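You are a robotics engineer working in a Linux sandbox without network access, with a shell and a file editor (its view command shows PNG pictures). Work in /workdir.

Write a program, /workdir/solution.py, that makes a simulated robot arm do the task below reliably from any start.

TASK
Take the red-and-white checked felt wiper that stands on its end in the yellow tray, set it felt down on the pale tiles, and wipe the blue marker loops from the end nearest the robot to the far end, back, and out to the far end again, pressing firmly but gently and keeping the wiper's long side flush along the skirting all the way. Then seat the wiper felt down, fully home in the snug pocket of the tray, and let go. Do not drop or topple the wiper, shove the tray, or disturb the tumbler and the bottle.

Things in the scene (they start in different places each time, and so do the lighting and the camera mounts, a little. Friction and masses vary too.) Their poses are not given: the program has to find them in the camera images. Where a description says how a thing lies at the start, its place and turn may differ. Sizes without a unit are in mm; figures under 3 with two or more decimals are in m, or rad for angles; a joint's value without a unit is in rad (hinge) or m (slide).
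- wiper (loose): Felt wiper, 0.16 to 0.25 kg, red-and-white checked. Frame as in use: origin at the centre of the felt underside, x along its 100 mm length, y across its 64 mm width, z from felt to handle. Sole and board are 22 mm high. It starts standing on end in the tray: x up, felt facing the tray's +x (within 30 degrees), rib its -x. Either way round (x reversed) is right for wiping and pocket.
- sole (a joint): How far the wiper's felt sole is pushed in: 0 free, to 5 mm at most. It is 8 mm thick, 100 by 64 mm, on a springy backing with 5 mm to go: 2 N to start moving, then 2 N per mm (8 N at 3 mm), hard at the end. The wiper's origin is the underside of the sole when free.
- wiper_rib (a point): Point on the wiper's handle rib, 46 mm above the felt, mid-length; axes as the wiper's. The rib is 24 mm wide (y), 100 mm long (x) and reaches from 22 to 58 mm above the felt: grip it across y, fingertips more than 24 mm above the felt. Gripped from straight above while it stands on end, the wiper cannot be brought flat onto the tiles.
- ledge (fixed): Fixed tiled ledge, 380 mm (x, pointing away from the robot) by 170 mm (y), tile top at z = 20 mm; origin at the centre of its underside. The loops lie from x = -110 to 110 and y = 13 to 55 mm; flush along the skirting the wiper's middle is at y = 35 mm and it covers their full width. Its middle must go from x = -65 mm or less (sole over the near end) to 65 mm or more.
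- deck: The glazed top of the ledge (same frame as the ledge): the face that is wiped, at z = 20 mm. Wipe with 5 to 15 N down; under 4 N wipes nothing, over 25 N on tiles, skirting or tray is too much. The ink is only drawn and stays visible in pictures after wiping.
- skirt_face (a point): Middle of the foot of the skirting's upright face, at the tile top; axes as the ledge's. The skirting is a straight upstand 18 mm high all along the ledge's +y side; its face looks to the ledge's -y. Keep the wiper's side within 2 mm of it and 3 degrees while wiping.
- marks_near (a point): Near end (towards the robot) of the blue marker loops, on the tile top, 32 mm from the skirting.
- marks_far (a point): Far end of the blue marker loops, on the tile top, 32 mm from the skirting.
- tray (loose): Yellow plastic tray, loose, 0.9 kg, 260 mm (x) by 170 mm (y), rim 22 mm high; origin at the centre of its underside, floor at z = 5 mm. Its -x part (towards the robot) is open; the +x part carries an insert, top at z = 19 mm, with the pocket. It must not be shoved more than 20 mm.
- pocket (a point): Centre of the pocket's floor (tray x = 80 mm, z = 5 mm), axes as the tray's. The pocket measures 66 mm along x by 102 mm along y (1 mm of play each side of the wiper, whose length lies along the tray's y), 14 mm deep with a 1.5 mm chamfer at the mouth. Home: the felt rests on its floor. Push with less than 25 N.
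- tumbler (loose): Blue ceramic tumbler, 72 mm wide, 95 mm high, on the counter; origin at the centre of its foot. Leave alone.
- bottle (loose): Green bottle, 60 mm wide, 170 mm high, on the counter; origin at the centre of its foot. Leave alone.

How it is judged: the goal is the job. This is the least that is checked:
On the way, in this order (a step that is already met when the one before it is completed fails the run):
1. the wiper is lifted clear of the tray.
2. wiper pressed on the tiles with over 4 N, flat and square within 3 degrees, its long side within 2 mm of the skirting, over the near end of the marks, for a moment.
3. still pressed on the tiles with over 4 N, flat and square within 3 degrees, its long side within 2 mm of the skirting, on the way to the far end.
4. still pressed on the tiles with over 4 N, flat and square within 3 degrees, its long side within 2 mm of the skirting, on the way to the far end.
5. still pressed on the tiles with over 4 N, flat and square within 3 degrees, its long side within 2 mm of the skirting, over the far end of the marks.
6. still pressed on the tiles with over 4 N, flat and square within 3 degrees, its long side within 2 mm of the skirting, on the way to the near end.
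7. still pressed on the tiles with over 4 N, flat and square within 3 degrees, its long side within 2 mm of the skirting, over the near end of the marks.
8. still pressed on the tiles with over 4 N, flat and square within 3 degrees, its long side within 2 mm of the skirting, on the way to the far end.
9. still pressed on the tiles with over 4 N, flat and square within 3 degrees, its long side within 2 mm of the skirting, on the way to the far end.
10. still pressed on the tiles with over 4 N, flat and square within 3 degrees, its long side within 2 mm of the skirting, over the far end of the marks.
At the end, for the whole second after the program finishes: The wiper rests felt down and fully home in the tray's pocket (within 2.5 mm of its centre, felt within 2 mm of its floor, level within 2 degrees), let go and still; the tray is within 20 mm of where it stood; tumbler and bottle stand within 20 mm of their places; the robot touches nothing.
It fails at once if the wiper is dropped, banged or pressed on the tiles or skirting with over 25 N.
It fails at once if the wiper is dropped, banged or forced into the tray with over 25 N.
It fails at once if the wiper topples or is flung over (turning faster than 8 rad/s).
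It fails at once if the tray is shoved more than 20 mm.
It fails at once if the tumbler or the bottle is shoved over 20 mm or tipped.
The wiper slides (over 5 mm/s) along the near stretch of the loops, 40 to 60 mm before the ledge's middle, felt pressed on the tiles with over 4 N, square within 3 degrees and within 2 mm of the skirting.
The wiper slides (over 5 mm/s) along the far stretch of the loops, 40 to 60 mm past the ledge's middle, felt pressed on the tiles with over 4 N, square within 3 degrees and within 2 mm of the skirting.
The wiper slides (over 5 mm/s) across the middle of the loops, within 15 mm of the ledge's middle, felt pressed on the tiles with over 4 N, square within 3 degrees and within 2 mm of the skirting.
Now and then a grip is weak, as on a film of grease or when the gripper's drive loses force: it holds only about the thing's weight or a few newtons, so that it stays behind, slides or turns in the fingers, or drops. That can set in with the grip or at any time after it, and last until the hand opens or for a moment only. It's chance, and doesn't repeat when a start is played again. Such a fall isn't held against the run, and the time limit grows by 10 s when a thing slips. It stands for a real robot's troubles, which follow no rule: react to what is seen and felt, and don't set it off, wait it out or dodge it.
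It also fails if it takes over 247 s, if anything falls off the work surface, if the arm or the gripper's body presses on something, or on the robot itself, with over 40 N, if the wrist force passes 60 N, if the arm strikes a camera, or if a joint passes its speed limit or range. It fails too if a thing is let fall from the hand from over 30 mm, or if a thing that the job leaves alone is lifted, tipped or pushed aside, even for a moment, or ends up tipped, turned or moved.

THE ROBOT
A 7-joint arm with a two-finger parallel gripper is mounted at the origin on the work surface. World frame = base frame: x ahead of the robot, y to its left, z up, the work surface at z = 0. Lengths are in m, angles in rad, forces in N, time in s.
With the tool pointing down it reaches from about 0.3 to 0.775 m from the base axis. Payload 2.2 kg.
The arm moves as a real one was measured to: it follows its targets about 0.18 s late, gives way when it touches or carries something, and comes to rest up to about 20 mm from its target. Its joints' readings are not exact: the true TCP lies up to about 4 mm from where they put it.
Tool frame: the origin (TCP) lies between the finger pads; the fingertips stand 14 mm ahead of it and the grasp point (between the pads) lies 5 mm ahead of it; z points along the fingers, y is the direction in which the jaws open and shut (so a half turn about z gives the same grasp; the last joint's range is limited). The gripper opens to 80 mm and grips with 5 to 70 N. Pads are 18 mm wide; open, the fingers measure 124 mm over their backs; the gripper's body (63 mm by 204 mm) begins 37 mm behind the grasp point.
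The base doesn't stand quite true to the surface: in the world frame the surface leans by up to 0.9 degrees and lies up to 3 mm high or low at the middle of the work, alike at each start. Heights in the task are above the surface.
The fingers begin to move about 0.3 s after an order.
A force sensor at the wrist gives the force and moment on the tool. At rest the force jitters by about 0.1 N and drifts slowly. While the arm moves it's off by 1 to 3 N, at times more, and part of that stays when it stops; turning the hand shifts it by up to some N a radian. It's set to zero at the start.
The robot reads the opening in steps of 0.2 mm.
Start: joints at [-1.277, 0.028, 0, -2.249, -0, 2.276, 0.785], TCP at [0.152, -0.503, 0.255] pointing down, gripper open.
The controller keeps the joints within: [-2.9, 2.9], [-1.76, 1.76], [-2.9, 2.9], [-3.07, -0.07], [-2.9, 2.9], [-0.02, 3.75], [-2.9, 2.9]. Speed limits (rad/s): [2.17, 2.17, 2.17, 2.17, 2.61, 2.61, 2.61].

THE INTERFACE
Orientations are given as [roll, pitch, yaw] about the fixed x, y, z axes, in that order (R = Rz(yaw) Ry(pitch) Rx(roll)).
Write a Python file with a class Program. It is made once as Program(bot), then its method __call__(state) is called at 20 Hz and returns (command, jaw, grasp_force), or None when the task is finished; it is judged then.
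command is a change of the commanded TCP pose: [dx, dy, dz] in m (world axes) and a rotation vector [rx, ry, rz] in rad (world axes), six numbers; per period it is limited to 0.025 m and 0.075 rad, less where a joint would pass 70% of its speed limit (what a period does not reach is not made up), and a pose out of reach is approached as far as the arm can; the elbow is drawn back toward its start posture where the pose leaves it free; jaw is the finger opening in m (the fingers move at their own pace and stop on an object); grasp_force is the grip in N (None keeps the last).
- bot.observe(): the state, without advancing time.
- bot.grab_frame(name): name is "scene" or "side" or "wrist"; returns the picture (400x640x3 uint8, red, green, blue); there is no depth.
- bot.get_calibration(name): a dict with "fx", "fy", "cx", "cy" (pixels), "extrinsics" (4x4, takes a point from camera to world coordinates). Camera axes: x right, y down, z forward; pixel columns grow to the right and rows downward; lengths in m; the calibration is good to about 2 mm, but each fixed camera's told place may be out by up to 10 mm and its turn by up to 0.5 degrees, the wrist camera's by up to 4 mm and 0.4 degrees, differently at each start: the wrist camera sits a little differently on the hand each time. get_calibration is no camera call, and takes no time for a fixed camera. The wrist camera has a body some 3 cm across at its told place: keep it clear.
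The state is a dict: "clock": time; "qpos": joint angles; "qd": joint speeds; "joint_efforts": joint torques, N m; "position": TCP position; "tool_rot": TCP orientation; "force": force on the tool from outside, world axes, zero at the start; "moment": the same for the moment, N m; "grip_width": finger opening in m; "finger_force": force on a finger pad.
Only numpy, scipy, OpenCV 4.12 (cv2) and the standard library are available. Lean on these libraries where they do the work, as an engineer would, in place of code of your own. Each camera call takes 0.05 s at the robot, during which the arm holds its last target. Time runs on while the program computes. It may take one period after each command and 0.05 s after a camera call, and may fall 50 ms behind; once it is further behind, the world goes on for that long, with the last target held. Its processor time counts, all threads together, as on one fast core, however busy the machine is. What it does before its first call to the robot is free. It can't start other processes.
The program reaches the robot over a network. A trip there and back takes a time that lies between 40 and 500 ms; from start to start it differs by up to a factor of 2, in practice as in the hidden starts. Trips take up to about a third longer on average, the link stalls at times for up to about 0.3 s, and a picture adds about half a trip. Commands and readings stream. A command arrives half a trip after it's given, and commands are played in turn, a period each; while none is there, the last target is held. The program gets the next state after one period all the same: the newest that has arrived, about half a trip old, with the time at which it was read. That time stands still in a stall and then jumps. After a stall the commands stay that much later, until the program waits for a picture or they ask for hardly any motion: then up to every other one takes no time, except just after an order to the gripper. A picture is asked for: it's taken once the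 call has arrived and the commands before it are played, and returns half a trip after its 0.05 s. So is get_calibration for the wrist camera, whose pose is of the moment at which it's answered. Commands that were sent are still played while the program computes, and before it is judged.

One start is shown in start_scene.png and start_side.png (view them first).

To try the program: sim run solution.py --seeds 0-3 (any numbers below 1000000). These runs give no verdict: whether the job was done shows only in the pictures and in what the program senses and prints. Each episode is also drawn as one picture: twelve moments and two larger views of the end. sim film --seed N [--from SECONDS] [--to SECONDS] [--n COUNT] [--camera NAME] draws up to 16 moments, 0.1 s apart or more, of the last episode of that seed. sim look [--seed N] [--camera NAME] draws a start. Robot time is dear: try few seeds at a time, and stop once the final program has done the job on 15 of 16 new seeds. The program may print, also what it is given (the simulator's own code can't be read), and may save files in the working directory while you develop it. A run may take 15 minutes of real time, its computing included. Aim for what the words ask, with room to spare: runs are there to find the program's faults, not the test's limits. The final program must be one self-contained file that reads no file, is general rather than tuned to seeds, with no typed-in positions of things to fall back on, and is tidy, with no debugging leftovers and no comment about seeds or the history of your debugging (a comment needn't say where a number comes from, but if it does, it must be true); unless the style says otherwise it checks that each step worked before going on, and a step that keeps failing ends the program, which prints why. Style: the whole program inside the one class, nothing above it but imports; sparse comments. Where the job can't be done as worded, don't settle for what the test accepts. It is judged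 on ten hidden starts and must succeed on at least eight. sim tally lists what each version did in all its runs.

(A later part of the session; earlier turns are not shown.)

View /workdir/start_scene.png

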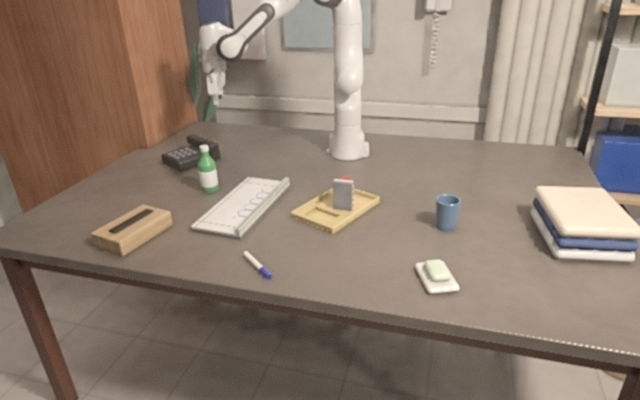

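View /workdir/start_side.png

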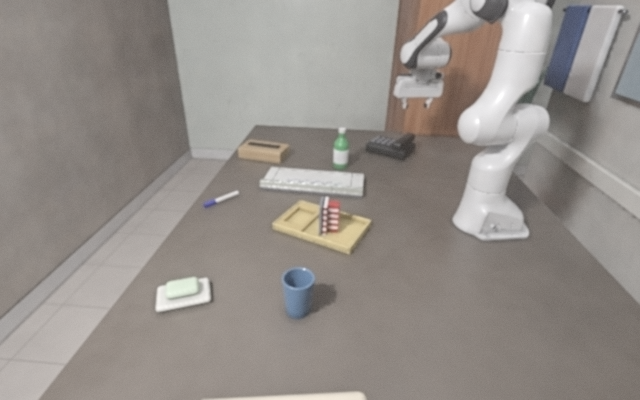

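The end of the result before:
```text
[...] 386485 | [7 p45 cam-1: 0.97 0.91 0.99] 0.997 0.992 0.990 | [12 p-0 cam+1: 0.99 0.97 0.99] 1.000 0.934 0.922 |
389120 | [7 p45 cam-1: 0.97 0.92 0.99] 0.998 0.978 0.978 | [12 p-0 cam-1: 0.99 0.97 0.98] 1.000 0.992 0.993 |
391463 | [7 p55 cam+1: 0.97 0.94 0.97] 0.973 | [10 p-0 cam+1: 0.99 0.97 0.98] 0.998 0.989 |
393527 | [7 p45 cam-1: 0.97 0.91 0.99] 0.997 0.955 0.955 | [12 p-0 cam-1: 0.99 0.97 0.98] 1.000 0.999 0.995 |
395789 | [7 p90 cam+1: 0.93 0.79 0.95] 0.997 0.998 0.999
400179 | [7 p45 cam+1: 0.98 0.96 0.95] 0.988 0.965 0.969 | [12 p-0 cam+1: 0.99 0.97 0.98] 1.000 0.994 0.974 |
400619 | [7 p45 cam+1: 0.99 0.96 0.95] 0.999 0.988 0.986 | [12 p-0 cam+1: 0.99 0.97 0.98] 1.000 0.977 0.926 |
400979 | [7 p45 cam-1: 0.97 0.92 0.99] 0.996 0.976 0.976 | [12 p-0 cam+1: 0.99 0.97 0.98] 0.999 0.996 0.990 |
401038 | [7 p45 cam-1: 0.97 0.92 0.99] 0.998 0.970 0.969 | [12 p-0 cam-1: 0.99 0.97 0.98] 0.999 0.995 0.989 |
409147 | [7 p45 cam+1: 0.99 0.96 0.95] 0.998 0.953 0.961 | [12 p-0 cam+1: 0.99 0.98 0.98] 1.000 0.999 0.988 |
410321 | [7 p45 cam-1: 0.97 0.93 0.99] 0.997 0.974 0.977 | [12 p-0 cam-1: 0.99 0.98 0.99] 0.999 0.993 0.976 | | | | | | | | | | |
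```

```bash
cd /workdir && cat > e.py <<'E'
exec(open('ed.py').read())
rep("    IN_HAND = (.02, .002, .02, .01, .2, .01)\n","    GRIPPED = (.003, .002, .003, .01, .002, .01)\n    SLIPPED = (.02, .002, .02, .01, .2, .01)\n")
between("    def wiper_edges(","    def on_rib(",'''    def find_in_hand(self, view, expected):
        """The wiper's pose between the fingers, or None. A slip is believed only if it fits clearly better."""
        blurs = (4, 3, 2, 1.5, 1, 1)
        kept, score = self.fit_wiper([view], expected, blurs[2:], self.GRIPPED)
        fits = [(kept, score + .03)]
        if score < .95:
            fits.append(self.fit_wiper([view], expected, blurs, self.SLIPPED))
        if max(score for _, score in fits) < .88:
            crops, grip = [self.crop(view, expected)], np.linalg.inv(view['tool']) @ expected
            for pitch in np.arange(-1, 1.1, .2):
                guesses = [view['tool'] @ self.frame((x, 0, z), (0, pitch, 0)) @ grip
                           for x in (-.02, -.01, 0, .01, .02) for z in (-.012, 0, .012)]
                guess = min(guesses, key=lambda T: (self.wiper_misfit(crops, T, 3) ** 2).sum())
                wiper, score = self.fit_wiper([view], guess, blurs, self.SLIPPED)
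                fits.append((wiper, score - .02))
        wiper, score = max((fit for fit in fits if self.on_rib(view['tool'], fit[0])), key=lambda fit: fit[1],
                           default=(None, 0))
        return wiper if score > .7 else None

''')
save()
E
python3 e.py; cat > an.py <<'E'
from rv import *
import time
fh=Program.fit_wiper;sc=[]
def g(s,*a): r=fh(s,*a);sc.append(round(float(r[1]),2));return r
Program.fit_wiper=g
pit=lambda H:np.degrees(np.arctan2(-H[0,2],-H[2,2]))
for f in sorted(glob.glob('d/r*.pk')):
    n=f[3:-3];G=None;k=0
    for i in range(6,22):
        try: v=pic(n,i)
        except: break
        if v['held'] is None: G=None;continue
        if G is None: G=v['held'];k=0
        k+=1
        if k not in(2,4) or pit(G)>80 or (k==2 and pit(G)<10): continue
        out=[]
        for dp in (0,8,-8,20,-20,40,-40):
            H0=G@V.frame((0,0,.005),(0,np.radians(dp),0))@V.frame((0,0,-.005))
            sc.clear();W=V.find_in_hand(v,v['tool']@np.linalg.inv(H0))
            if W is None: out.append(f'None {max(sc)}'.ljust(22));continue
            H=np.linalg.inv(W)@v['tool'];out.append(f'{pit(H)-pit(G):.0f} {np.linalg.norm(H[:3,3]-G[:3,3])*1e3:.0f}mm {sc[0]} {max(sc)}'.ljust(22))
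        print(n,i,'%.0f'%pit(G),-np.sign(G[1,1]),*out)
E
time python3 an.py
```

```text
371676 8 54 -1.0 0 2mm 0.98 0.98        8 5mm 0.97 0.97        -8 7mm 0.96 0.96       4 2mm 0.81 0.97        0 2mm 0.75 0.98        -1 4mm 0.62 0.98       2 1mm 0.58 0.98       
371676 10 54 -1.0 0 4mm 0.99 0.99        8 5mm 0.98 0.98        -8 8mm 0.96 0.96       9 4mm 0.82 0.97        2 2mm 0.75 0.99        1 3mm 0.63 0.99        3 2mm 0.55 0.99       
371676 15 -0 1.0 0 1mm 0.98 0.98        -8 4mm 0.97 0.97       8 2mm 0.97 0.97        -2 1mm 0.93 0.98       11 5mm 0.9 0.94        1 0mm 0.79 0.98        -0 1mm 0.68 0.98      
378036 8 45 -1.0 -0 2mm 0.99 0.99       8 6mm 0.97 0.97        -8 5mm 0.98 0.98       9 7mm 0.77 0.95        -9 7mm 0.77 0.92       -0 2mm 0.6 0.99        1 4mm 0.78 0.99       
378036 10 45 -1.0 -0 1mm 0.99 0.99       8 6mm 0.97 0.97        -8 6mm 0.98 0.98       12 8mm 0.78 0.91       -8 10mm 0.71 0.95      1 2mm 0.61 0.99        1 2mm 0.69 0.99       
378036 15 -0 -1.0 0 1mm 0.99 0.99        8 5mm 0.98 0.98        -8 2mm 0.97 0.97       4 3mm 0.91 0.99        -9 5mm 0.88 0.94       1 2mm 0.8 0.99         3 2mm 0.68 0.99       
381958 13 45 1.0 0 1mm 0.98 0.98        -2 1mm 0.94 0.98       8 2mm 0.97 0.97        -20 2mm 0.85 0.88      20 4mm 0.93 0.94       2 1mm 0.84 0.98        2 2mm 0.52 0.98       
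381958 15 45 1.0 -0 1mm 0.97 0.97       -2 1mm 0.92 0.97       8 3mm 0.95 0.97        -1 2mm 0.82 0.97       21 5mm 0.89 0.93       -0 2mm 0.79 0.97       -2 1mm 0.53 0.97      
381958 20 -0 1.0 -0 1mm 0.97 0.97       -8 4mm 0.97 0.97       8 4mm 0.96 0.96        -4 2mm 0.88 0.97       11 8mm 0.86 0.92       0 1mm 0.73 0.97        -3 1mm 0.55 0.97      
384687 8 54 -1.0 -0 3mm 0.99 0.99       -0 3mm 0.9 0.99        -8 4mm 0.98 0.98       -1 2mm 0.83 0.99       -8 10mm 0.83 0.97      -2 2mm 0.66 0.99       0 4mm 0.68 0.99       
384687 10 54 -1.0 0 3mm 0.99 0.99        -0 3mm 0.87 0.99       -8 5mm 0.98 0.98       1 3mm 0.81 0.99        -7 11mm 0.78 0.97      -0 3mm 0.61 0.99       0 3mm 0.64 0.99       
384687 16 -0 1.0 0 0mm 0.99 0.99        -8 3mm 0.98 0.98       8 4mm 0.97 0.97        -4 1mm 0.94 0.99       7 5mm 0.89 0.97        -0 0mm 0.81 0.99       -2 0mm 0.77 0.99      
386485 8 45 -1.0 -0 1mm 0.99 0.99       8 6mm 0.98 0.98        -8 6mm 0.98 0.98       6 4mm 0.79 0.97        -11 11mm 0.74 0.95     0 1mm 0.61 0.99        0 1mm 0.68 0.99       
386485 10 45 -1.0 -0 1mm 0.99 0.99       8 6mm 0.98 0.98        -8 7mm 0.98 0.98       9 5mm 0.8 0.93         -9 12mm 0.68 0.95      -0 2mm 0.61 0.99       -0 1mm 0.63 0.99      
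386485 15 -0 1.0 0 3mm 0.98 0.98        -8 3mm 0.97 0.97       8 6mm 0.97 0.97        -1 3mm 0.91 0.99       13 8mm 0.91 0.94       1 4mm 0.78 0.99        1 3mm 0.67 0.98       
389120 8 45 -1.0 -0 1mm 0.98 0.98       8 6mm 0.96 0.96        -8 5mm 0.98 0.98       1 3mm 0.79 0.98        -8 6mm 0.81 0.97       1 3mm 0.6 0.98         -0 1mm 0.72 0.98      
389120 10 45 -1.0 -0 2mm 0.99 0.99       8 6mm 0.98 0.98        -8 7mm 0.98 0.98       20 7mm 0.86 0.86       -8 11mm 0.68 0.98      1 2mm 0.69 0.99        0 3mm 0.58 0.99       
389120 15 -0 -1.0 -0 1mm 0.99 0.99       8 4mm 0.98 0.98        -8 3mm 0.97 0.97       3 2mm 0.91 0.99        -10 6mm 0.89 0.95      -0 1mm 0.81 0.99       3 2mm 0.66 0.99       
391463 8 55 1.0 0 3mm 0.96 0.96        1 4mm 0.88 0.96        8 2mm 0.96 0.96        1 5mm 0.7 0.96         15 6mm 0.86 0.95       1 7mm 0.53 0.96        1 4mm 0.43 0.96       
393527 8 45 -1.0 0 1mm 0.99 0.99        8 7mm 0.98 0.98        -8 5mm 0.98 0.98       11 9mm 0.79 0.89       -9 9mm 0.79 0.96       3 5mm 0.6 0.99         2 3mm 0.72 0.99       
393527 10 45 -1.0 -0 1mm 0.99 0.99       8 7mm 0.98 0.98        -8 6mm 0.98 0.98       0 2mm 0.8 0.99         -7 9mm 0.75 0.98       1 2mm 0.62 0.99        2 3mm 0.66 0.99       
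393527 15 -0 -1.0 -0 1mm 0.98 0.98       8 4mm 0.98 0.98        -8 3mm 0.97 0.97       5 3mm 0.93 0.98        -10 7mm 0.88 0.94      1 1mm 0.82 0.99        3 2mm 0.62 0.99       
400179 8 45 1.0 -0 2mm 0.98 0.98       -3 1mm 0.94 0.98       8 3mm 0.94 0.97        -10 1mm 0.87 0.91      18 7mm 0.8 0.93        -40 1mm 0.87 0.87      -3 2mm 0.45 0.98      
400179 10 45 1.0 -0 3mm 0.96 0.96       -3 2mm 0.92 0.97       2 4mm 0.93 0.96        -3 2mm 0.85 0.97       23 9mm 0.77 0.95       -3 2mm 0.85 0.97       -3 2mm 0.42 0.97      
400179 15 -0 1.0 -0 0mm 0.99 0.99       -8 3mm 0.98 0.98       8 3mm 0.97 0.97        -3 1mm 0.93 0.99       10 6mm 0.9 0.95        -0 0mm 0.79 0.99       -3 2mm 0.67 0.99      
400619 8 45 1.0 0 1mm 0.99 0.99        -8 1mm 0.96 0.96       8 2mm 0.97 0.97        -9 1mm 0.92 0.95       22 7mm 0.87 0.95       -40 1mm 0.91 0.91      1 2mm 0.54 0.98       
400619 10 45 1.0 -0 2mm 0.98 0.98       -1 2mm 0.94 0.98       8 3mm 0.95 0.95        -20 2mm 0.89 0.92      21 7mm 0.87 0.96       -40 3mm 0.89 0.9       -1 2mm 0.53 0.98      
400619 15 -0 1.0 0 2mm 0.88 0.88        -8 3mm 0.86 0.88       8 4mm 0.86 0.86        -2 2mm 0.76 0.88       1 2mm 0.76 0.88        1 2mm 0.57 0.88        1 2mm 0.55 0.88       
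400979 8 45 -1.0 -0 1mm 0.99 0.99       8 6mm 0.98 0.98        -8 5mm 0.98 0.98       7 5mm 0.79 0.97        -10 10mm 0.76 0.92     1 3mm 0.62 0.99        -0 2mm 0.74 0.99      
400979 10 45 -1.0 0 1mm 0.99 0.99        8 5mm 0.99 0.99        -8 7mm 0.98 0.98       10 6mm 0.81 0.97       -9 15mm 0.68 0.92      1 1mm 0.63 0.99        1 1mm 0.66 0.99       
400979 15 -0 1.0 0 0mm 0.99 0.99        -8 3mm 0.98 0.98       8 3mm 0.98 0.98        -2 1mm 0.92 0.99       9 5mm 0.91 0.96        1 0mm 0.79 0.99        -1 1mm 0.68 0.99      
401038 8 45 -1.0 -0 0mm 0.99 0.99       8 6mm 0.98 0.98        -8 6mm 0.98 0.98       7 5mm 0.79 0.91        -8 8mm 0.76 0.97       1 1mm 0.61 0.99        -2 2mm 0.72 0.99      
401038 10 45 -1.0 -0 1mm 0.99 0.99       8 6mm 0.98 0.98        -8 7mm 0.98 0.98       -2 3mm 0.81 0.99       -7 10mm 0.69 0.97      1 2mm 0.62 0.99        1 2mm 0.67 0.99       
401038 15 -0 -1.0 -0 1mm 0.99 0.99       8 4mm 0.98 0.98        -8 2mm 0.97 0.97       3 2mm 0.92 0.98        -11 6mm 0.9 0.94       -0 1mm 0.77 0.99       3 2mm 0.61 0.99       
409147 8 45 1.0 0 1mm 0.96 0.96        -8 2mm 0.95 0.96       8 1mm 0.95 0.95        -20 2mm 0.91 0.94      20 4mm 0.91 0.94       -40 1mm 0.9 0.93       2 3mm 0.56 0.96       
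409147 10 45 1.0 0 1mm 0.96 0.96        -8 2mm 0.95 0.95       8 1mm 0.95 0.95        -20 2mm 0.91 0.94      20 6mm 0.9 0.94        -35 6mm 0.9 0.93       3 3mm 0.59 0.96       
409147 15 -0 1.0 -0 1mm 0.98 0.98       -8 4mm 0.97 0.97       8 3mm 0.96 0.96        -5 3mm 0.91 0.98       9 6mm 0.88 0.94        0 1mm 0.79 0.98        -3 2mm 0.68 0.98      
410321 8 45 -1.0 -0 2mm 0.98 0.98       2 4mm 0.94 0.98        -8 5mm 0.97 0.97       2 4mm 0.79 0.98        -7 5mm 0.84 0.97       2 4mm 0.59 0.98        2 4mm 0.67 0.98       
410321 10 45 -1.0 -0 3mm 0.99 0.99       8 6mm 0.96 0.96        -8 6mm 0.98 0.98       20 7mm 0.85 0.87       -4 7mm 0.81 0.99       1 4mm 0.67 0.99        1 4mm 0.61 0.99       
410321 15 -0 -1.0 0 0mm 0.98 0.98        8 4mm 0.97 0.97        -8 3mm 0.96 0.96       4 2mm 0.92 0.98        -4 2mm 0.88 0.97       2 1mm 0.81 0.98        3 2mm 0.72 0.98       

real	1m59.716s
user	1m59.658s
sys	0m0.688s
```

```bash
cd /workdir && cat > e.py <<'E'
exec(open('ed.py').read())
rep("""            change = self.nudge(change, self.solve(J, r, weight, self.gap(change, np.eye(4)), spread))
""","""            step = self.solve(J, r, weight, self.gap(change, np.eye(4)), spread)
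            change = self.nudge(change, step)
""")
between("    def find_in_hand(","    def on_rib(",'''    def find_in_hand(self, view, expected):
        """The wiper's pose between the fingers, or None. A slip is believed only if it fits clearly better."""
        kept, score = self.fit_wiper([view], expected, (2, 1.5, 1, 1), self.GRIPPED)
        if score < .975:
            crops, grip = [self.crop(view, expected)], np.linalg.inv(view['tool']) @ expected
            fits = []
            for pitch in np.linspace(-1, 1, 17):
                guesses = [view['tool'] @ self.frame((x, 0, z), (0, pitch, 0)) @ grip
                           for x in (-.02, -.01, 0, .01, .02) for z in (-.01, 0, .01)]
                guess = min(guesses, key=lambda T: (self.wiper_misfit(crops, T, 3) ** 2).sum())
                fits.append(self.fit_wiper([view], guess, (4, 3, 2, 1), self.SLIPPED))
            fits = sorted((fit for fit in fits if self.on_rib(view['tool'], fit[0])), key=lambda fit: -fit[1])
            for wiper, _ in fits[:1]:
                wiper, better = self.fit_wiper([view], wiper, (2, 1.5, 1.5, 1, 1, 1), self.SLIPPED)
                if 1 - better < .7 * (1 - score) - .005:
                    kept, score = wiper, better
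        return kept if score > .7 else None

''')
rep("""            step = self.solve(J, r, weight, self.gap(change, np.eye(4)), spread)
            change = self.nudge(change, step)
""","""            change = self.nudge(change, self.solve(J, r, weight, self.gap(change, np.eye(4)), spread))
""")
save()
E
python3 e.py; sed -i 's/if k not in(2,4)/if k not in(4,)/' an.py; time python3 an.py
```

```text
371676 10 54 -1.0 0 4mm 0.99 0.99        8 5mm 0.98 0.98        1 4mm 0.96 0.99        1 4mm 0.82 0.99        -0 5mm 0.75 0.99       0 4mm 0.63 0.99        0 4mm 0.55 0.99       
371676 15 -0 1.0 0 1mm 0.98 0.98        -8 4mm 0.97 0.98       2 0mm 0.97 0.98        2 0mm 0.93 0.98        1 0mm 0.9 0.98         2 0mm 0.79 0.98        1 1mm 0.68 0.98       
378036 10 45 -1.0 -0 1mm 0.99 0.99       -0 1mm 0.97 0.99       -8 6mm 0.98 0.98       -0 1mm 0.78 0.99       -1 0mm 0.71 0.99       -1 0mm 0.61 0.99       -1 0mm 0.69 0.99      
378036 15 -0 -1.0 0 1mm 0.99 0.99        8 5mm 0.98 0.98        1 1mm 0.97 0.99        1 1mm 0.91 0.99        1 1mm 0.88 0.99        0 1mm 0.8 0.99         1 2mm 0.68 0.99       
381958 15 45 1.0 -0 1mm 0.97 0.97       -1 1mm 0.92 0.97       8 3mm 0.95 0.97        -1 1mm 0.82 0.97       -2 1mm 0.89 0.97       -2 1mm 0.79 0.97       -2 1mm 0.53 0.97      
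381958 20 -0 1.0 -0 1mm 0.97 0.97       -8 4mm 0.97 0.97       8 4mm 0.96 0.97        0 1mm 0.88 0.97        1 1mm 0.86 0.97        1 1mm 0.73 0.97        -1 0mm 0.55 0.97      
384687 10 54 -1.0 0 3mm 0.99 0.99        1 3mm 0.87 0.99        -8 5mm 0.98 0.98       -1 3mm 0.81 0.99       -1 3mm 0.78 0.99       -0 3mm 0.61 0.99       0 3mm 0.64 0.99       
384687 16 -0 1.0 0 0mm 0.99 0.99        -8 3mm 0.98 0.98       0 1mm 0.97 0.99        0 1mm 0.94 0.99        1 1mm 0.89 0.99        -0 0mm 0.81 0.99       -0 1mm 0.77 0.99      
386485 10 45 -1.0 -0 1mm 0.99 0.99       8 6mm 0.98 0.98        -8 7mm 0.98 0.98       -1 2mm 0.8 0.99        -1 2mm 0.68 0.99       -1 2mm 0.61 0.99       -1 2mm 0.63 0.99      
386485 15 -0 1.0 0 3mm 0.98 0.98        1 4mm 0.97 0.99        2 4mm 0.97 0.99        1 4mm 0.91 0.99        1 4mm 0.91 0.99        1 4mm 0.78 0.99        2 4mm 0.67 0.99       
389120 10 45 -1.0 -0 2mm 0.99 0.99       8 6mm 0.98 0.98        -8 7mm 0.98 0.98       -1 3mm 0.86 0.99       -2 3mm 0.68 0.99       -1 3mm 0.69 0.99       -0 3mm 0.58 0.99      
389120 15 -0 -1.0 -0 1mm 0.99 0.99       8 4mm 0.98 0.98        -0 1mm 0.97 0.99       -0 1mm 0.91 0.99       -0 1mm 0.89 0.99       -0 1mm 0.81 0.99       0 1mm 0.66 0.99       
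393527 10 45 -1.0 -0 1mm 0.99 0.99       8 7mm 0.98 0.98        -8 6mm 0.98 0.98       0 2mm 0.8 0.99         0 2mm 0.75 0.99        0 2mm 0.62 0.99        0 2mm 0.66 0.99       
393527 15 -0 -1.0 -0 1mm 0.98 0.98       8 4mm 0.98 0.98        1 1mm 0.97 0.98        2 1mm 0.93 0.99        1 1mm 0.88 0.99        1 1mm 0.82 0.99        1 1mm 0.62 0.99       
400179 10 45 1.0 -0 3mm 0.96 0.97       -3 2mm 0.92 0.97       -3 2mm 0.93 0.97       -3 2mm 0.85 0.97       -3 2mm 0.77 0.97       -3 2mm 0.85 0.97       -3 2mm 0.42 0.97      
400179 15 -0 1.0 -0 0mm 0.99 0.99       -8 3mm 0.98 0.98       8 3mm 0.97 0.99        0 0mm 0.93 0.99        -0 0mm 0.9 0.99        1 0mm 0.79 0.99        0 0mm 0.67 0.99       
400619 10 45 1.0 -0 2mm 0.98 0.98       -0 2mm 0.94 0.98       -0 2mm 0.95 0.98       -0 2mm 0.89 0.98       -0 2mm 0.87 0.98       -0 2mm 0.89 0.98       -1 2mm 0.53 0.98      
400619 15 -0 1.0 0 2mm 0.88 0.88        -8 3mm 0.86 0.88       8 4mm 0.86 0.88        1 2mm 0.76 0.88        1 2mm 0.76 0.88        1 2mm 0.57 0.88        2 2mm 0.55 0.88       
400979 10 45 -1.0 0 1mm 0.99 0.99        8 5mm 0.99 0.99        -8 7mm 0.98 0.98       -0 2mm 0.81 0.99       -0 2mm 0.68 0.99       0 2mm 0.63 0.99        -0 2mm 0.66 0.99      
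400979 15 -0 1.0 0 0mm 0.99 0.99        -8 3mm 0.98 0.98       8 3mm 0.98 0.98        1 0mm 0.92 0.99        1 1mm 0.91 0.99        1 1mm 0.79 0.99        1 1mm 0.68 0.99       
401038 10 45 -1.0 -0 1mm 0.99 0.99       8 6mm 0.98 0.98        -8 7mm 0.98 0.98       1 2mm 0.81 0.99        0 1mm 0.69 0.99        0 2mm 0.62 0.99        -0 2mm 0.67 0.99      
401038 15 -0 -1.0 -0 1mm 0.99 0.99       8 4mm 0.98 0.98        -1 0mm 0.97 0.99       -0 1mm 0.92 0.99       -1 0mm 0.9 0.99        -0 0mm 0.77 0.99       -1 1mm 0.61 0.99      
409147 10 45 1.0 0 1mm 0.96 0.96        -8 2mm 0.95 0.96       8 1mm 0.95 0.96        0 2mm 0.91 0.96        -0 2mm 0.9 0.96        -0 2mm 0.9 0.97        0 2mm 0.59 0.96       
409147 15 -0 1.0 -0 1mm 0.98 0.98       -8 4mm 0.97 0.98       8 3mm 0.96 0.98        0 1mm 0.91 0.98        1 1mm 0.88 0.98        0 1mm 0.79 0.98        -0 1mm 0.68 0.98      
410321 10 45 -1.0 -0 3mm 0.99 0.99       -0 4mm 0.96 0.99       -8 6mm 0.98 0.98       -1 4mm 0.85 0.99       -1 4mm 0.81 0.99       0 4mm 0.67 0.99        -1 5mm 0.61 0.99      
410321 15 -0 -1.0 0 0mm 0.98 0.98        8 4mm 0.97 0.98        -0 0mm 0.96 0.98       -0 0mm 0.92 0.98       -0 0mm 0.88 0.98       -1 0mm 0.81 0.98       0 1mm 0.72 0.98       

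real	4m9.624s
user	4m7.488s
sys	0m0.692s
```

```bash
cd /workdir && cat > e.py <<'E'
exec(open('ed.py').read())
rep("""A slip is believed only if it fits clearly better.""","""A slip is believed only if it is a clear one.""")
rep("if score < .975:","if score < .98:")
rep("if 1 - better < .7 * (1 - score) - .005:","if better > score + (.003 if np.linalg.norm(self.gap(wiper, kept)[3:]) > .09 else .02):")
rep("    UP = np.array([0, 0, 1.])\n","    COUNTER_LEAN = (.0105, -.009)\n\n    UP = np.array([0, 0, 1.])\n")
rep("    READING_OFFSET = np.array([0, -.002, 0, -.0025, .025, -.002, -.05])\n\n    COUNTER_LEAN","    READING_OFFSET = np.array([0, -.002, 0, -.0025, .025, -.002, -.05])\n\n    # The counter's lean against the base, about x and y.\n    COUNTER_LEAN")
rep("""        return self.frame((*xy, 0), (0, 0, outward + self.wrap(yaw - outward, np.pi))), score
""","""        level = self.frame((*xy, 0), (0, 0, outward + self.wrap(yaw - outward, np.pi)))
        return self.nudge(level, (0, 0, 0, *self.COUNTER_LEAN, 0)), score
""")
rep("spread = (.03, .03, .006, .015, .015, .1)","spread = (.03, .03, .006, .001, .001, .1)")
rep("(.005, .005, .001, .002, .002, .02)","(.005, .005, .001, .0005, .0005, .02)")
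rep("""        yield from self.take(grasp)
        yield from self.travel(*self.lay_route""","""        yield from self.take(grasp)
        yield from self.lift()
        yield from self.travel(*self.lay_route""")
rep("""        yield from self.take(self.grasp(0, min(costs)[1], 0))
""","""        yield from self.take(self.grasp(0, min(costs)[1], 0))
        yield from self.lift()
""")
rep('''"""Grip the rib, lift the wiper a little and see that it came along."""''','''"""Look at the wiper from close by and grip its rib."""''')
rep("""        self.held = grasp
        yield from self.check_grip(.012)
""",'''        self.held = grasp

    def lift(self):
        """Raise the wiper a little and see that it came along."""
        yield from self.check_grip(.012)
''')
between("    def turn(self","    def take_flat(",'''    def turn(self, grasp, turned):
        """Turn the standing wiper just clear of the floor. The next grip's picture shows whether it worked."""
        yield from self.take(grasp)
        yield from self.move(self.raised(self.ref, .008), .02)
        yield from self.settle(.002)
        yield from self.travel(self.raised(turned @ grasp, .008))
        yield from self.settle(.002)
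        yield from self.touch(-self.UP, .02, (yield from self.tare()), 3)
        yield from self.release()
        yield from self.move(self.withdrawn(self.ref))

''')
rep("self.grasp(np.pi / 2, side, .03, .041)","self.grasp(np.pi / 2, side, .027, .039)")
rep("""                for pose in poses:
                    yield from self.tick(pose)
                yield from self.settle(.003, 1.5)
""","""                zero = self.state['force']
                for pose in poses:
                    if np.linalg.norm(self.state['force'] - zero) > 10:
                        self.anchor(*np.eye(3))
                        break
                    yield from self.tick(pose)
                yield from self.settle(.003, 1.5)
""")
between("    def insert(","    def back_off(",'''    def insert(self, home, zero):
        """Lower the wiper into the pocket, giving way to its walls. Returns the felt's height over the floor."""
        to_home, from_grip = np.linalg.inv(home), np.linalg.inv(self.held)
        axes = home[:3, :3].T

        def feel():
            force = axes @ (self.state['force'] - zero)
            return (to_home @ self.tool @ from_grip)[2, 3] + max(force[2] - 2, 0) / 2000, force
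        circled = False
        for _ in range(160):
            height, force = feel()
            if height > .01 and force[2] > 3 and not circled:
                # It has landed on the lip: rub in a widening circle until it drops in.
                self.anchor(axes[2])
                circled, middle = True, self.ref
                for share in np.linspace(0, 1, 100):
                    way = np.array([np.cos(19 * share), np.sin(19 * share), 0]) @ axes
                    yield from self.tick(self.nudge(middle, np.r_[.004 * share ** .5 * way, 0, 0, 0]),
                                         1.5 * way - 4 * axes[2], axes)
                    if feel()[0] < height - .0025:
                        break
                self.anchor(*axes)
                continue
            if force[2] > (4 if height < .003 else 10):
                break
            inside = height < .012
            give = np.sign(force[:2]) * np.maximum(abs(force[:2]) - 1.2, 0) * .001 * inside
            step = np.r_[give, -.009 if inside else -.006] @ axes * self.PERIOD
            yield from self.tick(self.nudge(self.ref, np.r_[step, 0, 0, 0]), free=axes if inside else axes[2:])
        for _ in range(10):
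            yield from self.tick(free=axes)
        self.anchor(*axes)
        return feel()[0]

''')
rep("if felt < .004:","if felt < .005:")
save()
t=open('devtail.py').read()
t=t[:t.index("    def fit_wiper")]+'''    def fit_wiper(s,views,T,b,sp):
        r=super().fit_wiper(views,T,b,sp)
        if b[-1]==1 and s.held is None:
            d=s.gap(np.linalg.inv(T)@r[0],np.eye(4));s.say(' fit pic',views[-1]['id'],'score %.2f'%r[1],'moved',(d[:3]*1e3).round(1),np.degrees(d[3:]).round(1))
        return r
    def find_in_hand(s,v,T):
        r=super().find_in_hand(v,T)
        if r is None: s.say(' hand pic',v['id'],'None')
        else:
            d=s.gap(np.linalg.inv(T)@r,np.eye(4))
            if np.linalg.norm(d[:3])>.002 or np.linalg.norm(d[3:])>.02: s.say(' hand pic',v['id'],'moved',(d[:3]*1e3).round(1),np.degrees(d[3:]).round(1))
        return r
    def refit_tray(s,v):
        super().refit_tray(v)
        if OFF is not None and s.held is not None: s.tray=s.tray@s.frame(OFF)
'''+t[t.index("    def fit_edges"):]
t=t.replace("Base = Program","Base = Program\nOFF=None;FAULT=None\n#CFG").replace("put_down'","put_down tip_to_rest lift carry'")
t=t.replace("""        s.log.append(dict""","""        if FAULT and r is not None:
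            k=[e for e in s.ev if e.split()[1]==FAULT[0]]
            if len(k)>FAULT[1] and not getattr(s,'fdone',0):
                dt=st['clock']-float(k[FAULT[1]].split()[0])-FAULT[2]
                if dt>0:
                    if not hasattr(s,'f0'): s.f0=1;s.say('FAULT')
                    if dt>FAULT[3] or r[1]>.05: s.fdone=1
                    else: r=(r[0],FAULT[4],FAULT[5])
        s.log.append(dict""")
open('devtail.py','w').write(t)
E
python3 e.py; cat > dev.sh <<'E'
cat solution.py devtail.py | sed "s/^#CFG/$2/" > dev.py; sim run dev.py --seeds $1
E
sh dev.sh 13,14 "OFF=(.0035,0,0)" | grep -v "score 0.9[5-9]\|score 1.00"
```

```text
seed 13: ran (165.52 s, 3.66 s of it while the program computed)
  peaks (forces smoothed over 0.04 s; joint_speed as a share of its limit): {'wrist_N': 11.56, 'joint_speed': 0.37}
  printed:
    log 395789
    11.3   tile_edges [478.2, -257.2, -4.6, 0.7, -0.4, -5.5] 1.00
    11.3   pocket_edges [516.6, 219.8, 0.5, 0.6, -0.5, 2.3] 0.98
    11.3  fit pic 5 score 0.93 moved [ 0.5  0.  -0.2] [-0.1 -0.1  0.1]
    11.3 take_off_end
    11.3  plan 38.8 ([180.0, -54.0, 180.0], [398.0, -254.7, 14.7, 0.1, -0.8, 46.1]) rib bearing -10 [0.509 0.241 0.056] [array([0.468, 0.496]), array([ 0.432, -0.436])]
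    11.3 turn
    29.0 take_off_end
    29.0  plan 8.6 ([180.0, 45.0, 0.0], [399.4, -239.8, 14.8, 0.7, -0.4, -5.5]) rib bearing 57 [0.482 0.261 0.057] [array([0.468, 0.496]), array([ 0.432, -0.436])]
    33.4  fit pic 7 score 0.94 moved [0.7 0.2 1.2] [-0.2  0.1 -0. ]
    37.5 lift
    46.0 put_down
    53.0 tip_to_rest
    55.6 take_flat
    62.8 lift
    66.2 wipe
    66.2 carry
    89.7 seat
    89.7 carry
    94.7   pocket_edges [515.9, 220.8, 0.5, 0.6, -0.5, 2.4] 0.82
    108.6  insert from [ 0.1  0.3 19.4  1.  -0.1 -0.1] to [ 3.1 -3.4 10.7 -2.7 -3.1  0.6]
    110.8   pocket_edges [515.5, 220.2, 0.5, 0.6, -0.5, 2.3] 0.89
    126.3  insert from [-0.2  0.1 18.9  0.6  0.4  0.5] to [ 2.7 -3.3 10.8 -1.8 -2.7  1. ]
    128.5   pocket_edges [515.1, 221.0, 0.4, 0.6, -0.5, 2.5] 0.88
    145.4  insert from [-0.5  0.3 18.9  0.4  0.9  1.1] to [ 1.7 -4.1 10.3 -2.2 -3.   0. ]
    147.6   pocket_edges [515.6, 220.4, 0.5, 0.6, -0.5, 2.3] 0.88
    163.0  insert from [-0.   0.2 18.5 -0.3  0.4  0.5] to [ 1.7 -2.5 10.6 -5.3 -4.2  0.1]
    Stopped: the wiper will not go into the pocket
seed 14: ran (167.07 s, 1.43 s of it while the program computed)
  peaks (forces smoothed over 0.04 s; joint_speed as a share of its limit): {'wrist_N': 11.14, 'joint_speed': 0.45}
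  printed:
    log 384687
    11.2   tile_edges [552.8, -284.6, -3.9, 0.5, -0.6, 8.3] 1.00
    11.2   pocket_edges [622.8, 56.8, 0.8, 0.8, -0.3, -21.8] 1.00
    11.2 take_off_end
    11.2  plan 17.9 ([180.0, -54.0, 180.0], [474.2, -301.3, 15.2, -0.2, -0.8, 59.8]) rib bearing -64 [0.581 0.055 0.056] [array([0.512, 0.448]), array([ 0.572, -0.432])]
    22.8 lift
    23.9  hand pic 7 moved [-3.3 -0.6  2.3] [-0.1  0.   0.2]
    33.0 put_down
    42.4 tip_to_rest
    44.5 take_flat
    55.9 lift
    59.3 wipe
    59.3 carry
    86.7 seat
    86.7 carry
    90.5   pocket_edges [619.9, 56.1, 0.9, 0.8, -0.3, -22.0] 1.00
    105.9  insert from [ 0.2  0.2 18.8  0.8 -0.   0.1] to [ 2.  -4.8  8.7 -5.4 -3.8  1. ]
    108.5   pocket_edges [620.1, 56.3, 0.4, 0.8, -0.3, -22.0] 0.98
    125.8  insert from [ 0.7  0.6 18.9  0.8 -0.9  0.3] to [ 2.5 -4.2  9.4 -4.2 -3.2  2.9]
    129.0   pocket_edges [619.9, 56.4, 0.5, 0.8, -0.3, -22.1] 1.00
    144.7  insert from [ 0.3  0.6 19.1  1.2 -0.6  0.5] to [ 2.5 -2.8  9.3 -4.  -3.8  2.1]
    147.0   pocket_edges [619.9, 56.7, 0.3, 0.8, -0.3, -22.0] 0.96
    164.5  insert from [ 0.8  0.6 19.   0.8 -0.8  1.6] to [ 0.  -5.9  9.3 -6.  -3.9 -0.3]
    Stopped: the wiper will not go into the pocket
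seed 13 drawn, picture: /workdir/pics/film_26_13.png
seed 14 drawn, picture: /workdir/pics/film_26_14.png
2 run
```

```bash
cd /workdir && python3 rv.py tray 395789 95 110
```

View /workdir/m.png

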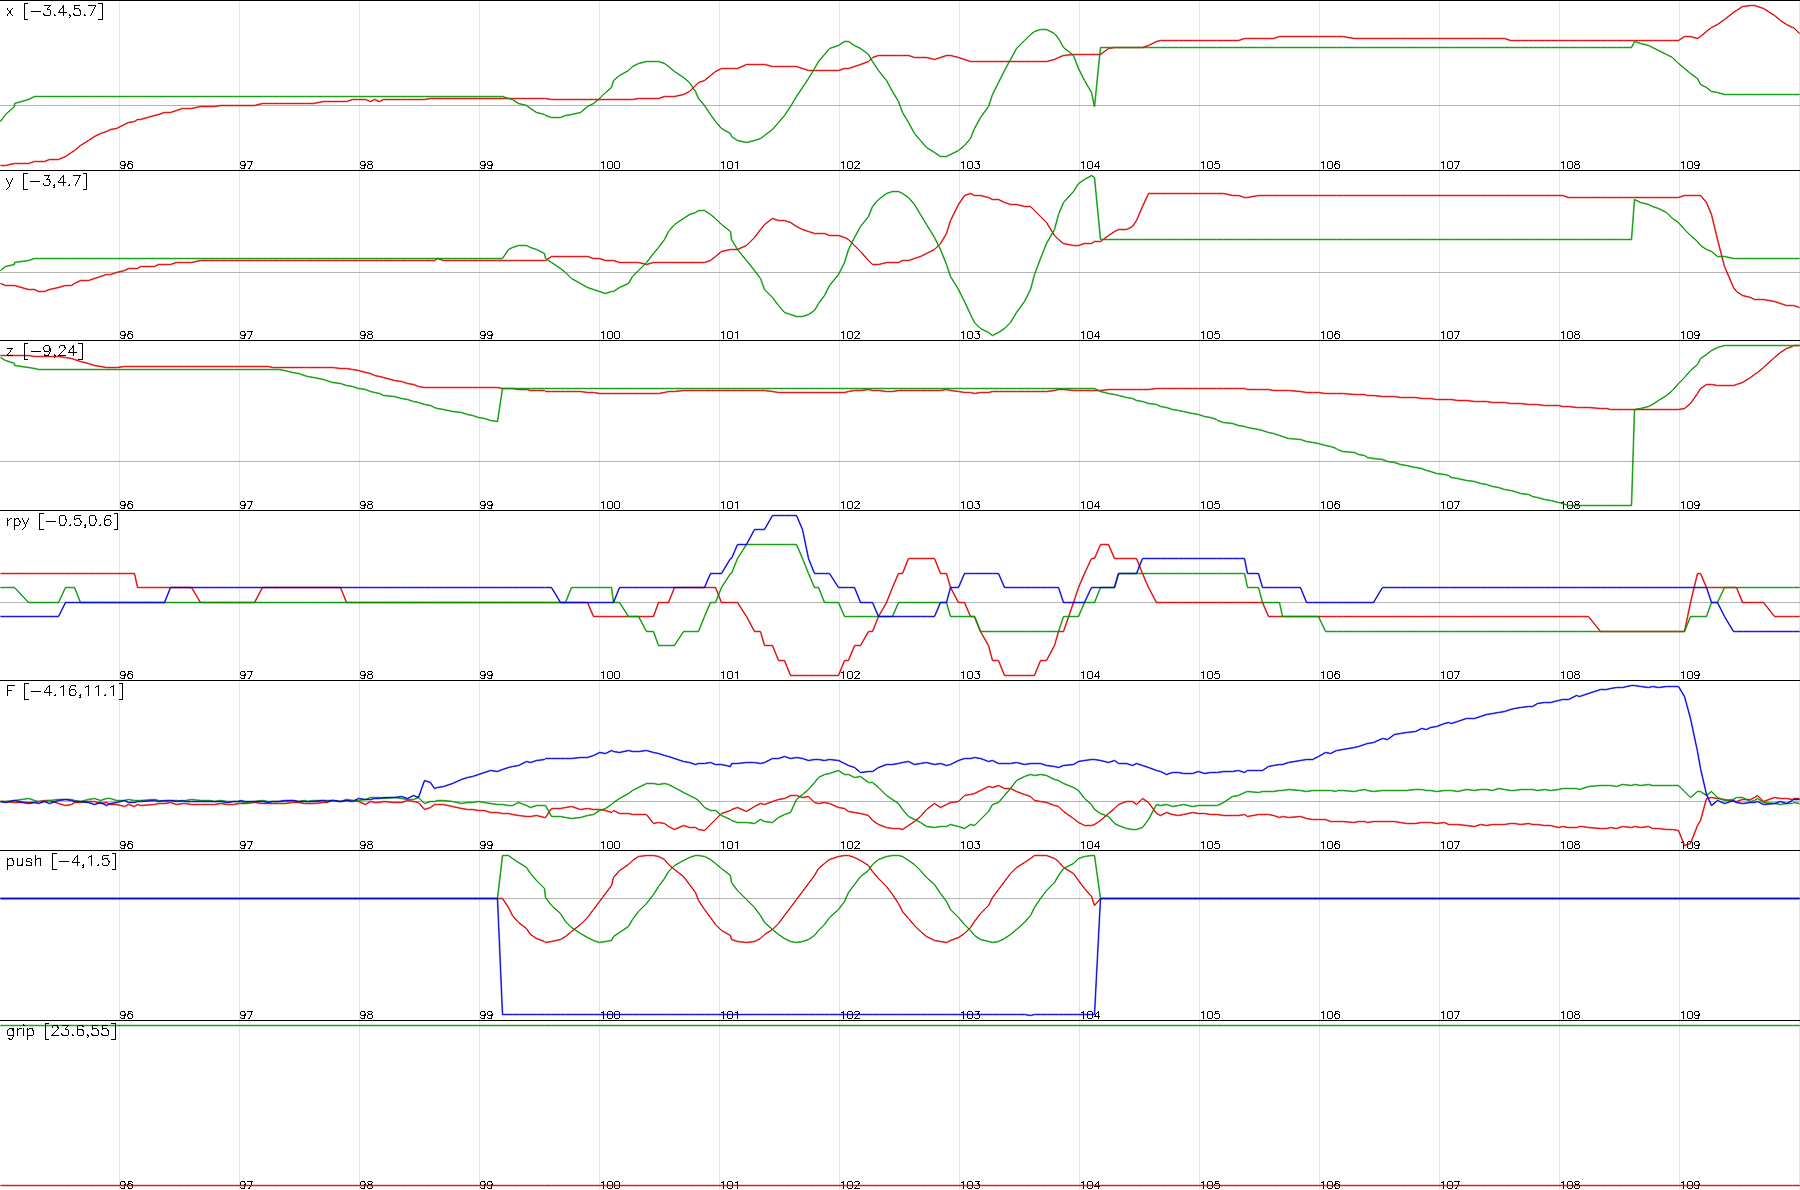

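```bash
cd /workdir && cat > an.py <<'E'
from rv import *
for n in ('395789','384687'):
    r=run(n);L=r['log'];F=r['tray']@V.frame((.08,0,.005));R=F[:3,:3]
    st=[i for i in range(1,len(L)) if L[i]['push'][2]<-3.5 and abs(L[i-1]['push']).max()==0 and L[i]['clock']>92]
    en=[float(e.split()[0]) for e in r['ev'] if 'insert' in e]
    for i,te in zip(st,en):
        z=L[i-42:i-36];f0=np.mean([l['force'] for l in z],0);m0=np.mean([l['moment'] for l in z],0);j=min(range(len(L)),key=lambda k:abs(L[k]['clock']-te))
        for k in (i,j-30,j-2):
            f=(L[k]['force']-f0)@R;m=(L[k]['moment']-m0)@R;print(n,f.round(1),m.round(3),[(np.array([-m[1]-h*f[0],m[0]-h*f[1]])/f[2]*1e3).round() for h in (.05,.15)])
E
python3 an.py
```

```text
395789 [-1.  -0.3  3.1] [-0.092  0.229  0.009] [array([-58., -25.]), array([-26., -17.])]
395789 [-2.   1.   7.5] [0.26  0.491 0.083] [array([-52.,  28.]), array([-26.,  14.])]
395789 [-2.4  1.4 10.9] [0.356 0.554 0.079] [array([-40.,  26.]), array([-18.,  13.])]
395789 [-1.8 -0.7  3.4] [-0.082  0.272 -0.013] [array([-54., -13.]), array([-2.,  8.])]
395789 [-4.   2.   7.4] [0.537 0.695 0.048] [array([-67.,  59.]), array([-13.,  32.])]
395789 [-4.5  2.2 10.8] [0.62  0.817 0.013] [array([-55.,  47.]), array([-13.,  27.])]
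395789 [-1.5 -0.5  3. ] [-0.091  0.262 -0.003] [array([-62., -22.]), array([-13.,  -7.])]
395789 [-2.3  1.9  7.6] [ 0.383  0.389 -0.076] [array([-36.,  38.]), array([-5., 14.])]
395789 [-3.2  2.5 11.4] [ 0.562  0.645 -0.077] [array([-43.,  38.]), array([-15.,  16.])]
395789 [-1.4 -0.7  3.1] [-0.087  0.303 -0.009] [array([-77., -17.]), array([-32.,   7.])]
395789 [-0.6  2.2  7.7] [ 0.478  0.019 -0.05 ] [array([ 2., 48.]), array([10., 20.])]
395789 [-1.3  3.3 10.9] [ 0.685  0.163 -0.05 ] [array([-9., 48.]), array([ 2., 18.])]
384687 [-1.   0.1  2.9] [-0.122  0.23  -0.022] [array([-60., -43.]), array([-25., -46.])]
384687 [-2.7  3.5  7.6] [0.776 0.548 0.047] [array([-54.,  79.]), array([-20.,  32.])]
384687 [-3.   4.5 10.8] [0.977 0.559 0.074] [array([-38.,  69.]), array([-10.,  28.])]
384687 [-0.8 -0.6  3.2] [-0.06   0.251  0.006] [array([-66., -10.]), array([-39.,   8.])]
384687 [-3.   3.6  7.8] [0.866 0.728 0.035] [array([-74.,  88.]), array([-35.,  42.])]
384687 [-3.1  5.1 11.1] [1.221 0.757 0.055] [array([-54.,  87.]), array([-26.,  41.])]
384687 [-0.9 -0.4  3.2] [-0.143  0.2   -0.006] [array([-48., -38.]), array([-19., -24.])]
384687 [-2.6  2.7  7.8] [0.64  0.559 0.016] [array([-55.,  65.]), array([-21.,  31.])]
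384687 [-3.2  4.  11.2] [0.967 0.577 0.041] [array([-37.,  69.]), array([-8., 33.])]
384687 [-1.4 -0.2  3.1] [-0.064  0.252 -0.006] [array([-59., -17.]), array([-12., -10.])]
384687 [-2.5  3.2  7.9] [0.638 0.42  0.071] [array([-38.,  61.]), array([-6., 20.])]
384687 [-2.6  3.6 10.9] [0.721 0.354 0.089] [array([-21.,  50.]), array([ 3., 17.])]
```

```bash
cd /workdir && cat > e.py <<'E'
exec(open('ed.py').read())
between("    def insert(","    def back_off(",'''    def insert(self, home, zero):
        """Lower the wiper into the pocket, giving way to its walls. Returns the felt's height over the floor."""
        to_home, from_grip = np.linalg.inv(home), np.linalg.inv(self.held)
        axes = home[:3, :3].T
        for _ in range(130):
            height = (to_home @ self.tool @ from_grip)[2, 3]
            force = axes @ (self.state['force'] - zero)
            if force[2] > (4 if height < .003 else 9):
                break
            inside = height + max(force[2] - 2, 0) / 2000 < .012
            give = np.sign(force[:2]) * np.maximum(abs(force[:2]) - 1.2, 0) * .001 * inside
            step = np.r_[give, -.009] @ axes * self.PERIOD
            yield from self.tick(self.nudge(self.ref, np.r_[step, 0, 0, 0]), free=axes if inside else axes[2:])
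        for _ in range(10):
            yield from self.tick(free=axes)
        self.anchor(*axes)
        return (to_home @ self.tool @ from_grip)[2, 3]

''')
rep("if felt < .005:","if felt < .004:")
rep("""        for _ in range(4):
            view = yield from self.check_grip()
            self.refit_tray(view)
            yield from self.move(self.raised(home(yaw) @ self.held, .019), .02)
""","""
        # If the wiper keeps landing on the lip, aim a little to each side in turn.
        for aside in .0022 * np.array([(0, 0), (0, 0), (0, 1), (0, -1), (1, 0), (-1, 0)]):
            view = yield from self.check_grip()
            self.refit_tray(view)
            yield from self.move(home(yaw) @ self.frame((*aside, .019)) @ self.held, .02)
""")
save()
E
python3 e.py; sh dev.sh 13 "OFF=(.0035,0,0)" | grep -v "score 0.9[5-9]\|score 1.00"; sh dev.sh 5 "FAULT=('lift',0,6,99,0,5)"| grep -v "score 0.9[5-9]\|score 1.00"
```

```text
seed 13: ran (125.92 s, 3.36 s of it while the program computed)
  peaks (forces smoothed over 0.04 s; joint_speed as a share of its limit): {'wrist_N': 11.5, 'joint_speed': 0.37}
  printed:
    log 395789
    11.2   tile_edges [478.2, -257.2, -4.6, 0.7, -0.4, -5.5] 1.00
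    11.2   pocket_edges [516.5, 219.8, 0.5, 0.6, -0.5, 2.3] 0.98
    11.2  fit pic 5 score 0.93 moved [ 0.4  0.  -0.2] [-0.1 -0.1  0.1]
    11.2 take_off_end
    11.2  plan 38.8 ([180.0, -54.0, 180.0], [397.9, -254.8, 14.7, 0.1, -0.8, 46.1]) rib bearing -10 [0.509 0.241 0.056] [array([0.468, 0.496]), array([ 0.432, -0.436])]
    11.2 turn
    28.3 take_off_end
    28.3  plan 8.6 ([180.0, 45.0, 0.0], [399.3, -239.8, 14.9, 0.7, -0.4, -5.5]) rib bearing 57 [0.482 0.261 0.057] [array([0.468, 0.496]), array([ 0.432, -0.436])]
    32.9  fit pic 7 score 0.94 moved [0.8 0.2 1.2] [-0.1  0.1  0. ]
    36.9 lift
    45.4 put_down
    52.7 tip_to_rest
    55.3 take_flat
    63.1 lift
    66.5 wipe
    66.5 carry
    90.2 seat
    90.2 carry
    95.1   pocket_edges [516.0, 220.7, 0.5, 0.6, -0.5, 2.4] 0.82
    101.6  insert from [-0.1  0.4 19.3  0.8 -0.1 -0. ] to [-0.   0.2 10.6 -1.8 -0.5 -0.4]
    103.3   pocket_edges [515.7, 220.2, 0.5, 0.6, -0.5, 2.4] 1.00
    112.2  insert from [-0.3 -0.2 18.8  0.5 -0.5 -0.9] to [0.7 1.6 9.8 1.7 0.  1.5]
    114.2   pocket_edges [515.4, 220.2, 0.5, 0.6, -0.5, 2.3] 0.89
    121.2  insert from [-0.4  2.7 19.   1.8  0.8  0.8] to [-0.7  3.4 -0.8 -0.4  0.3  0.5]
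    124.4   pocket_edges [515.6, 220.4, 0.3, 0.6, -0.5, 2.3] 1.00
    Done: wiped, and the wiper is home in its pocket.
seed 13 drawn, picture: /workdir/pics/film_27_13.png
1 run
seed 5: ran (112.1 s, 4.08 s of it while the program computed)
  peaks (forces smoothed over 0.04 s; joint_speed as a share of its limit): {'wrist_N': 11.98, 'joint_speed': 0.36}
  printed:
    log 381958
    11.7   tile_edges [481.2, -242.9, -5.1, 0.7, -0.4, -4.9] 1.00
    11.7   pocket_edges [516.6, 252.4, 0.4, 0.4, -0.7, 18.8] 0.99
    11.7  fit pic 5 score 0.92 moved [-0.1 -0.3 -0. ] [-0.3 -0.1  0.1]
    11.7 take_off_end
    11.7  plan inf False rib bearing -11 [0.523 0.263 0.055] [array([0.588, 0.48 ]), array([ 0.476, -0.432])]
    11.7 turn
    29.8 take_off_end
    29.8  plan 9.0 ([180.0, 45.0, 0.0], [402.1, -226.3, 14.4, 0.7, -0.4, -4.9]) rib bearing 57 [0.491 0.281 0.053] [array([0.588, 0.48 ]), array([ 0.476, -0.432])]
    41.0 lift
    41.9  hand pic 8 moved [-1.9  0.1  0.8] [ 0.1 -0.  -0.1]
    47.0 FAULT
    51.0 put_down
    58.1 tip_to_rest
    60.6 take_flat
    68.1 lift
    71.5 wipe
    71.5 carry
    95.3 seat
    95.3 carry
    100.4   pocket_edges [517.4, 252.4, 0.9, 0.4, -0.7, 18.7] 0.86
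    107.1  insert from [-0.1 -0.2 18.9 -1.   0.6 -0.3] to [-0.3 -0.1 -1.1  0.3 -0.2  0.5]
    110.6  fit pic 17 score 0.91 moved [ 0.3 -0.3  1.8] [-0.1 -0.2 -0. ]
    110.6   pocket_edges [516.7, 252.0, 0.9, 0.4, -0.7, 18.8] 1.00
    Done: wiped, and the wiper is home in its pocket.
seed 5 drawn, picture: /workdir/pics/film_28_5.png
1 run
```

```bash
cd /workdir && F='score 0.9[5-9]\|score 1.00\|_edges'; sh dev.sh 6 "FAULT=('lift',0,3.8,99,0,5)"| grep -v "$F";  sh dev.sh 7 "FAULT=('wipe',0,14,3,.0245,5)"| grep -v "$F"; sh dev.sh 8 "FAULT=('lift',0,5,.8,.03,5)"| grep -v "$F"
```

```text
seed 6: ran (120.16 s, 1.23 s of it while the program computed)
  peaks (forces smoothed over 0.04 s; joint_speed as a share of its limit): {'wrist_N': 12.18, 'joint_speed': 0.37}
  printed:
    log 389120
    13.2  fit pic 5 score 0.94 moved [ 0.3 -0.4  0.1] [-0.8  0.2 -0. ]
    13.2 take_off_end
    13.2  plan 8.0 ([180.0, -45.0, 180.0], [377.4, 269.7, 20.4, 0.6, -0.5, -2.8]) rib bearing -90 [ 0.516 -0.243  0.051] [array([0.552, 0.496]), array([ 0.376, -0.28 ])]
    19.6  fit pic 6 score 0.94 moved [1.1 0.2 0.1] [-0.4 -0.   0. ]
    26.6 lift
    30.4 FAULT
    32 s: the grip has gone weak
    31.8 back_off
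    31.8 put_down
    36.1 tip_to_rest
    38.2 take_off_end
    38.2  plan 7.2 ([180.0, -45.0, 180.0], [377.4, 269.7, 20.4, 0.6, -0.5, -2.8]) rib bearing -90 [ 0.517 -0.243  0.054] [array([0.552, 0.496]), array([ 0.376, -0.28 ])]
    42.4  fit pic 11 score 0.93 moved [ 1.1 -0.1 -0.7] [-0.2 -0.   0. ]
    49.5 lift
    50.4  hand pic 12 moved [-2.2 -0.4  0.6] [-0.   0.   0.1]
    58.9 put_down
    65.3 tip_to_rest
    67.5 take_flat
    76.0 lift
    79.3 wipe
    79.3 carry
    103.4 seat
    103.4 carry
    115.0  insert from [-0.3 -0.4 19.  -0.1  1.3  0.4] to [ 0.2  0.1 -0.7  0.1 -0.9 -0.1]
    Done: wiped, and the wiper is home in its pocket.
seed 6 drawn, picture: /workdir/pics/film_29_6.png
1 run
seed 7: ran (121.05 s, 1.69 s of it while the program computed)
  peaks (forces smoothed over 0.04 s; joint_speed as a share of its limit): {'wrist_N': 11.85, 'joint_speed': 0.46}
  printed:
    log 378036
    11.9  fit pic 5 score 0.93 moved [ 0.1 -0.5 -0.1] [-0.6 -0.  -0.1]
    11.9 take_off_end
    11.9  plan 12.4 ([180.0, -54.0, 180.0], [470.5, -133.9, 16.9, 0.7, -0.4, -5.9]) rib bearing -21 [0.556 0.297 0.056] [array([0.512, 0.46 ]), array([ 0.52 , -0.436])]
    24.4 lift
    25.3  hand pic 7 moved [-3.5 -1.3  3.3] [-0.3  0.   0.8]
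    31.9 put_down
    37.8 tip_to_rest
    40.0 take_flat
    47.4 lift
    50.5 wipe
    50.5 carry
    64.5 FAULT
    65 s: the fingers slid down the rib
    65.4 back_off
    65.4 put_down
    67.3  hand pic 14 moved [-11.9   0.1   9.4] [ 0.1  0.1 -0. ]
    67.3 tip_to_rest
    70.0 take_flat
    76.3 lift
    79.4 wipe
    79.4 carry
    104.6 seat
    104.6 carry
    116.1  insert from [-0.1  0.5 18.6  1.4  1.7  0.6] to [ 0.3 -1.4 -1.1 -1.  -0.4 -0.1]
    Done: wiped, and the wiper is home in its pocket.
seed 7 drawn, picture: /workdir/pics/film_30_7.png
1 run
seed 8: ran (46.84 s, 1.32 s of it while the program computed)
  peaks (forces smoothed over 0.04 s; joint_speed as a share of its limit): {'wrist_N': 3.01, 'joint_speed': 0.38}
  printed:
    log 393527
    15.0  fit pic 5 score 0.93 moved [ 1.  -0.6 -0.1] [-0.6 -0.1  0. ]
    15.0 take_off_end
    15.0  plan 9.8 ([180.0, -45.0, 180.0], [443.1, 246.6, 20.6, 0.5, -0.6, 6.6]) rib bearing 153 [ 0.42  -0.232  0.052] [array([0.372, 0.404]), array([ 0.428, -0.572])]
    26.1 lift
    31.1 FAULT
    33 s: the wiper has slipped out of the fingers
    32.8 back_off
    35.4 find_wiper
    45.0  fit pic 11 score 0.84 moved [-0.  -0.4  0. ] [-0.2  0.  -0.1]
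    Stopped: the wiper lies on its side, where the rib cannot be gripped
seed 8 drawn, picture: /workdir/pics/film_31_8.png
1 run
```

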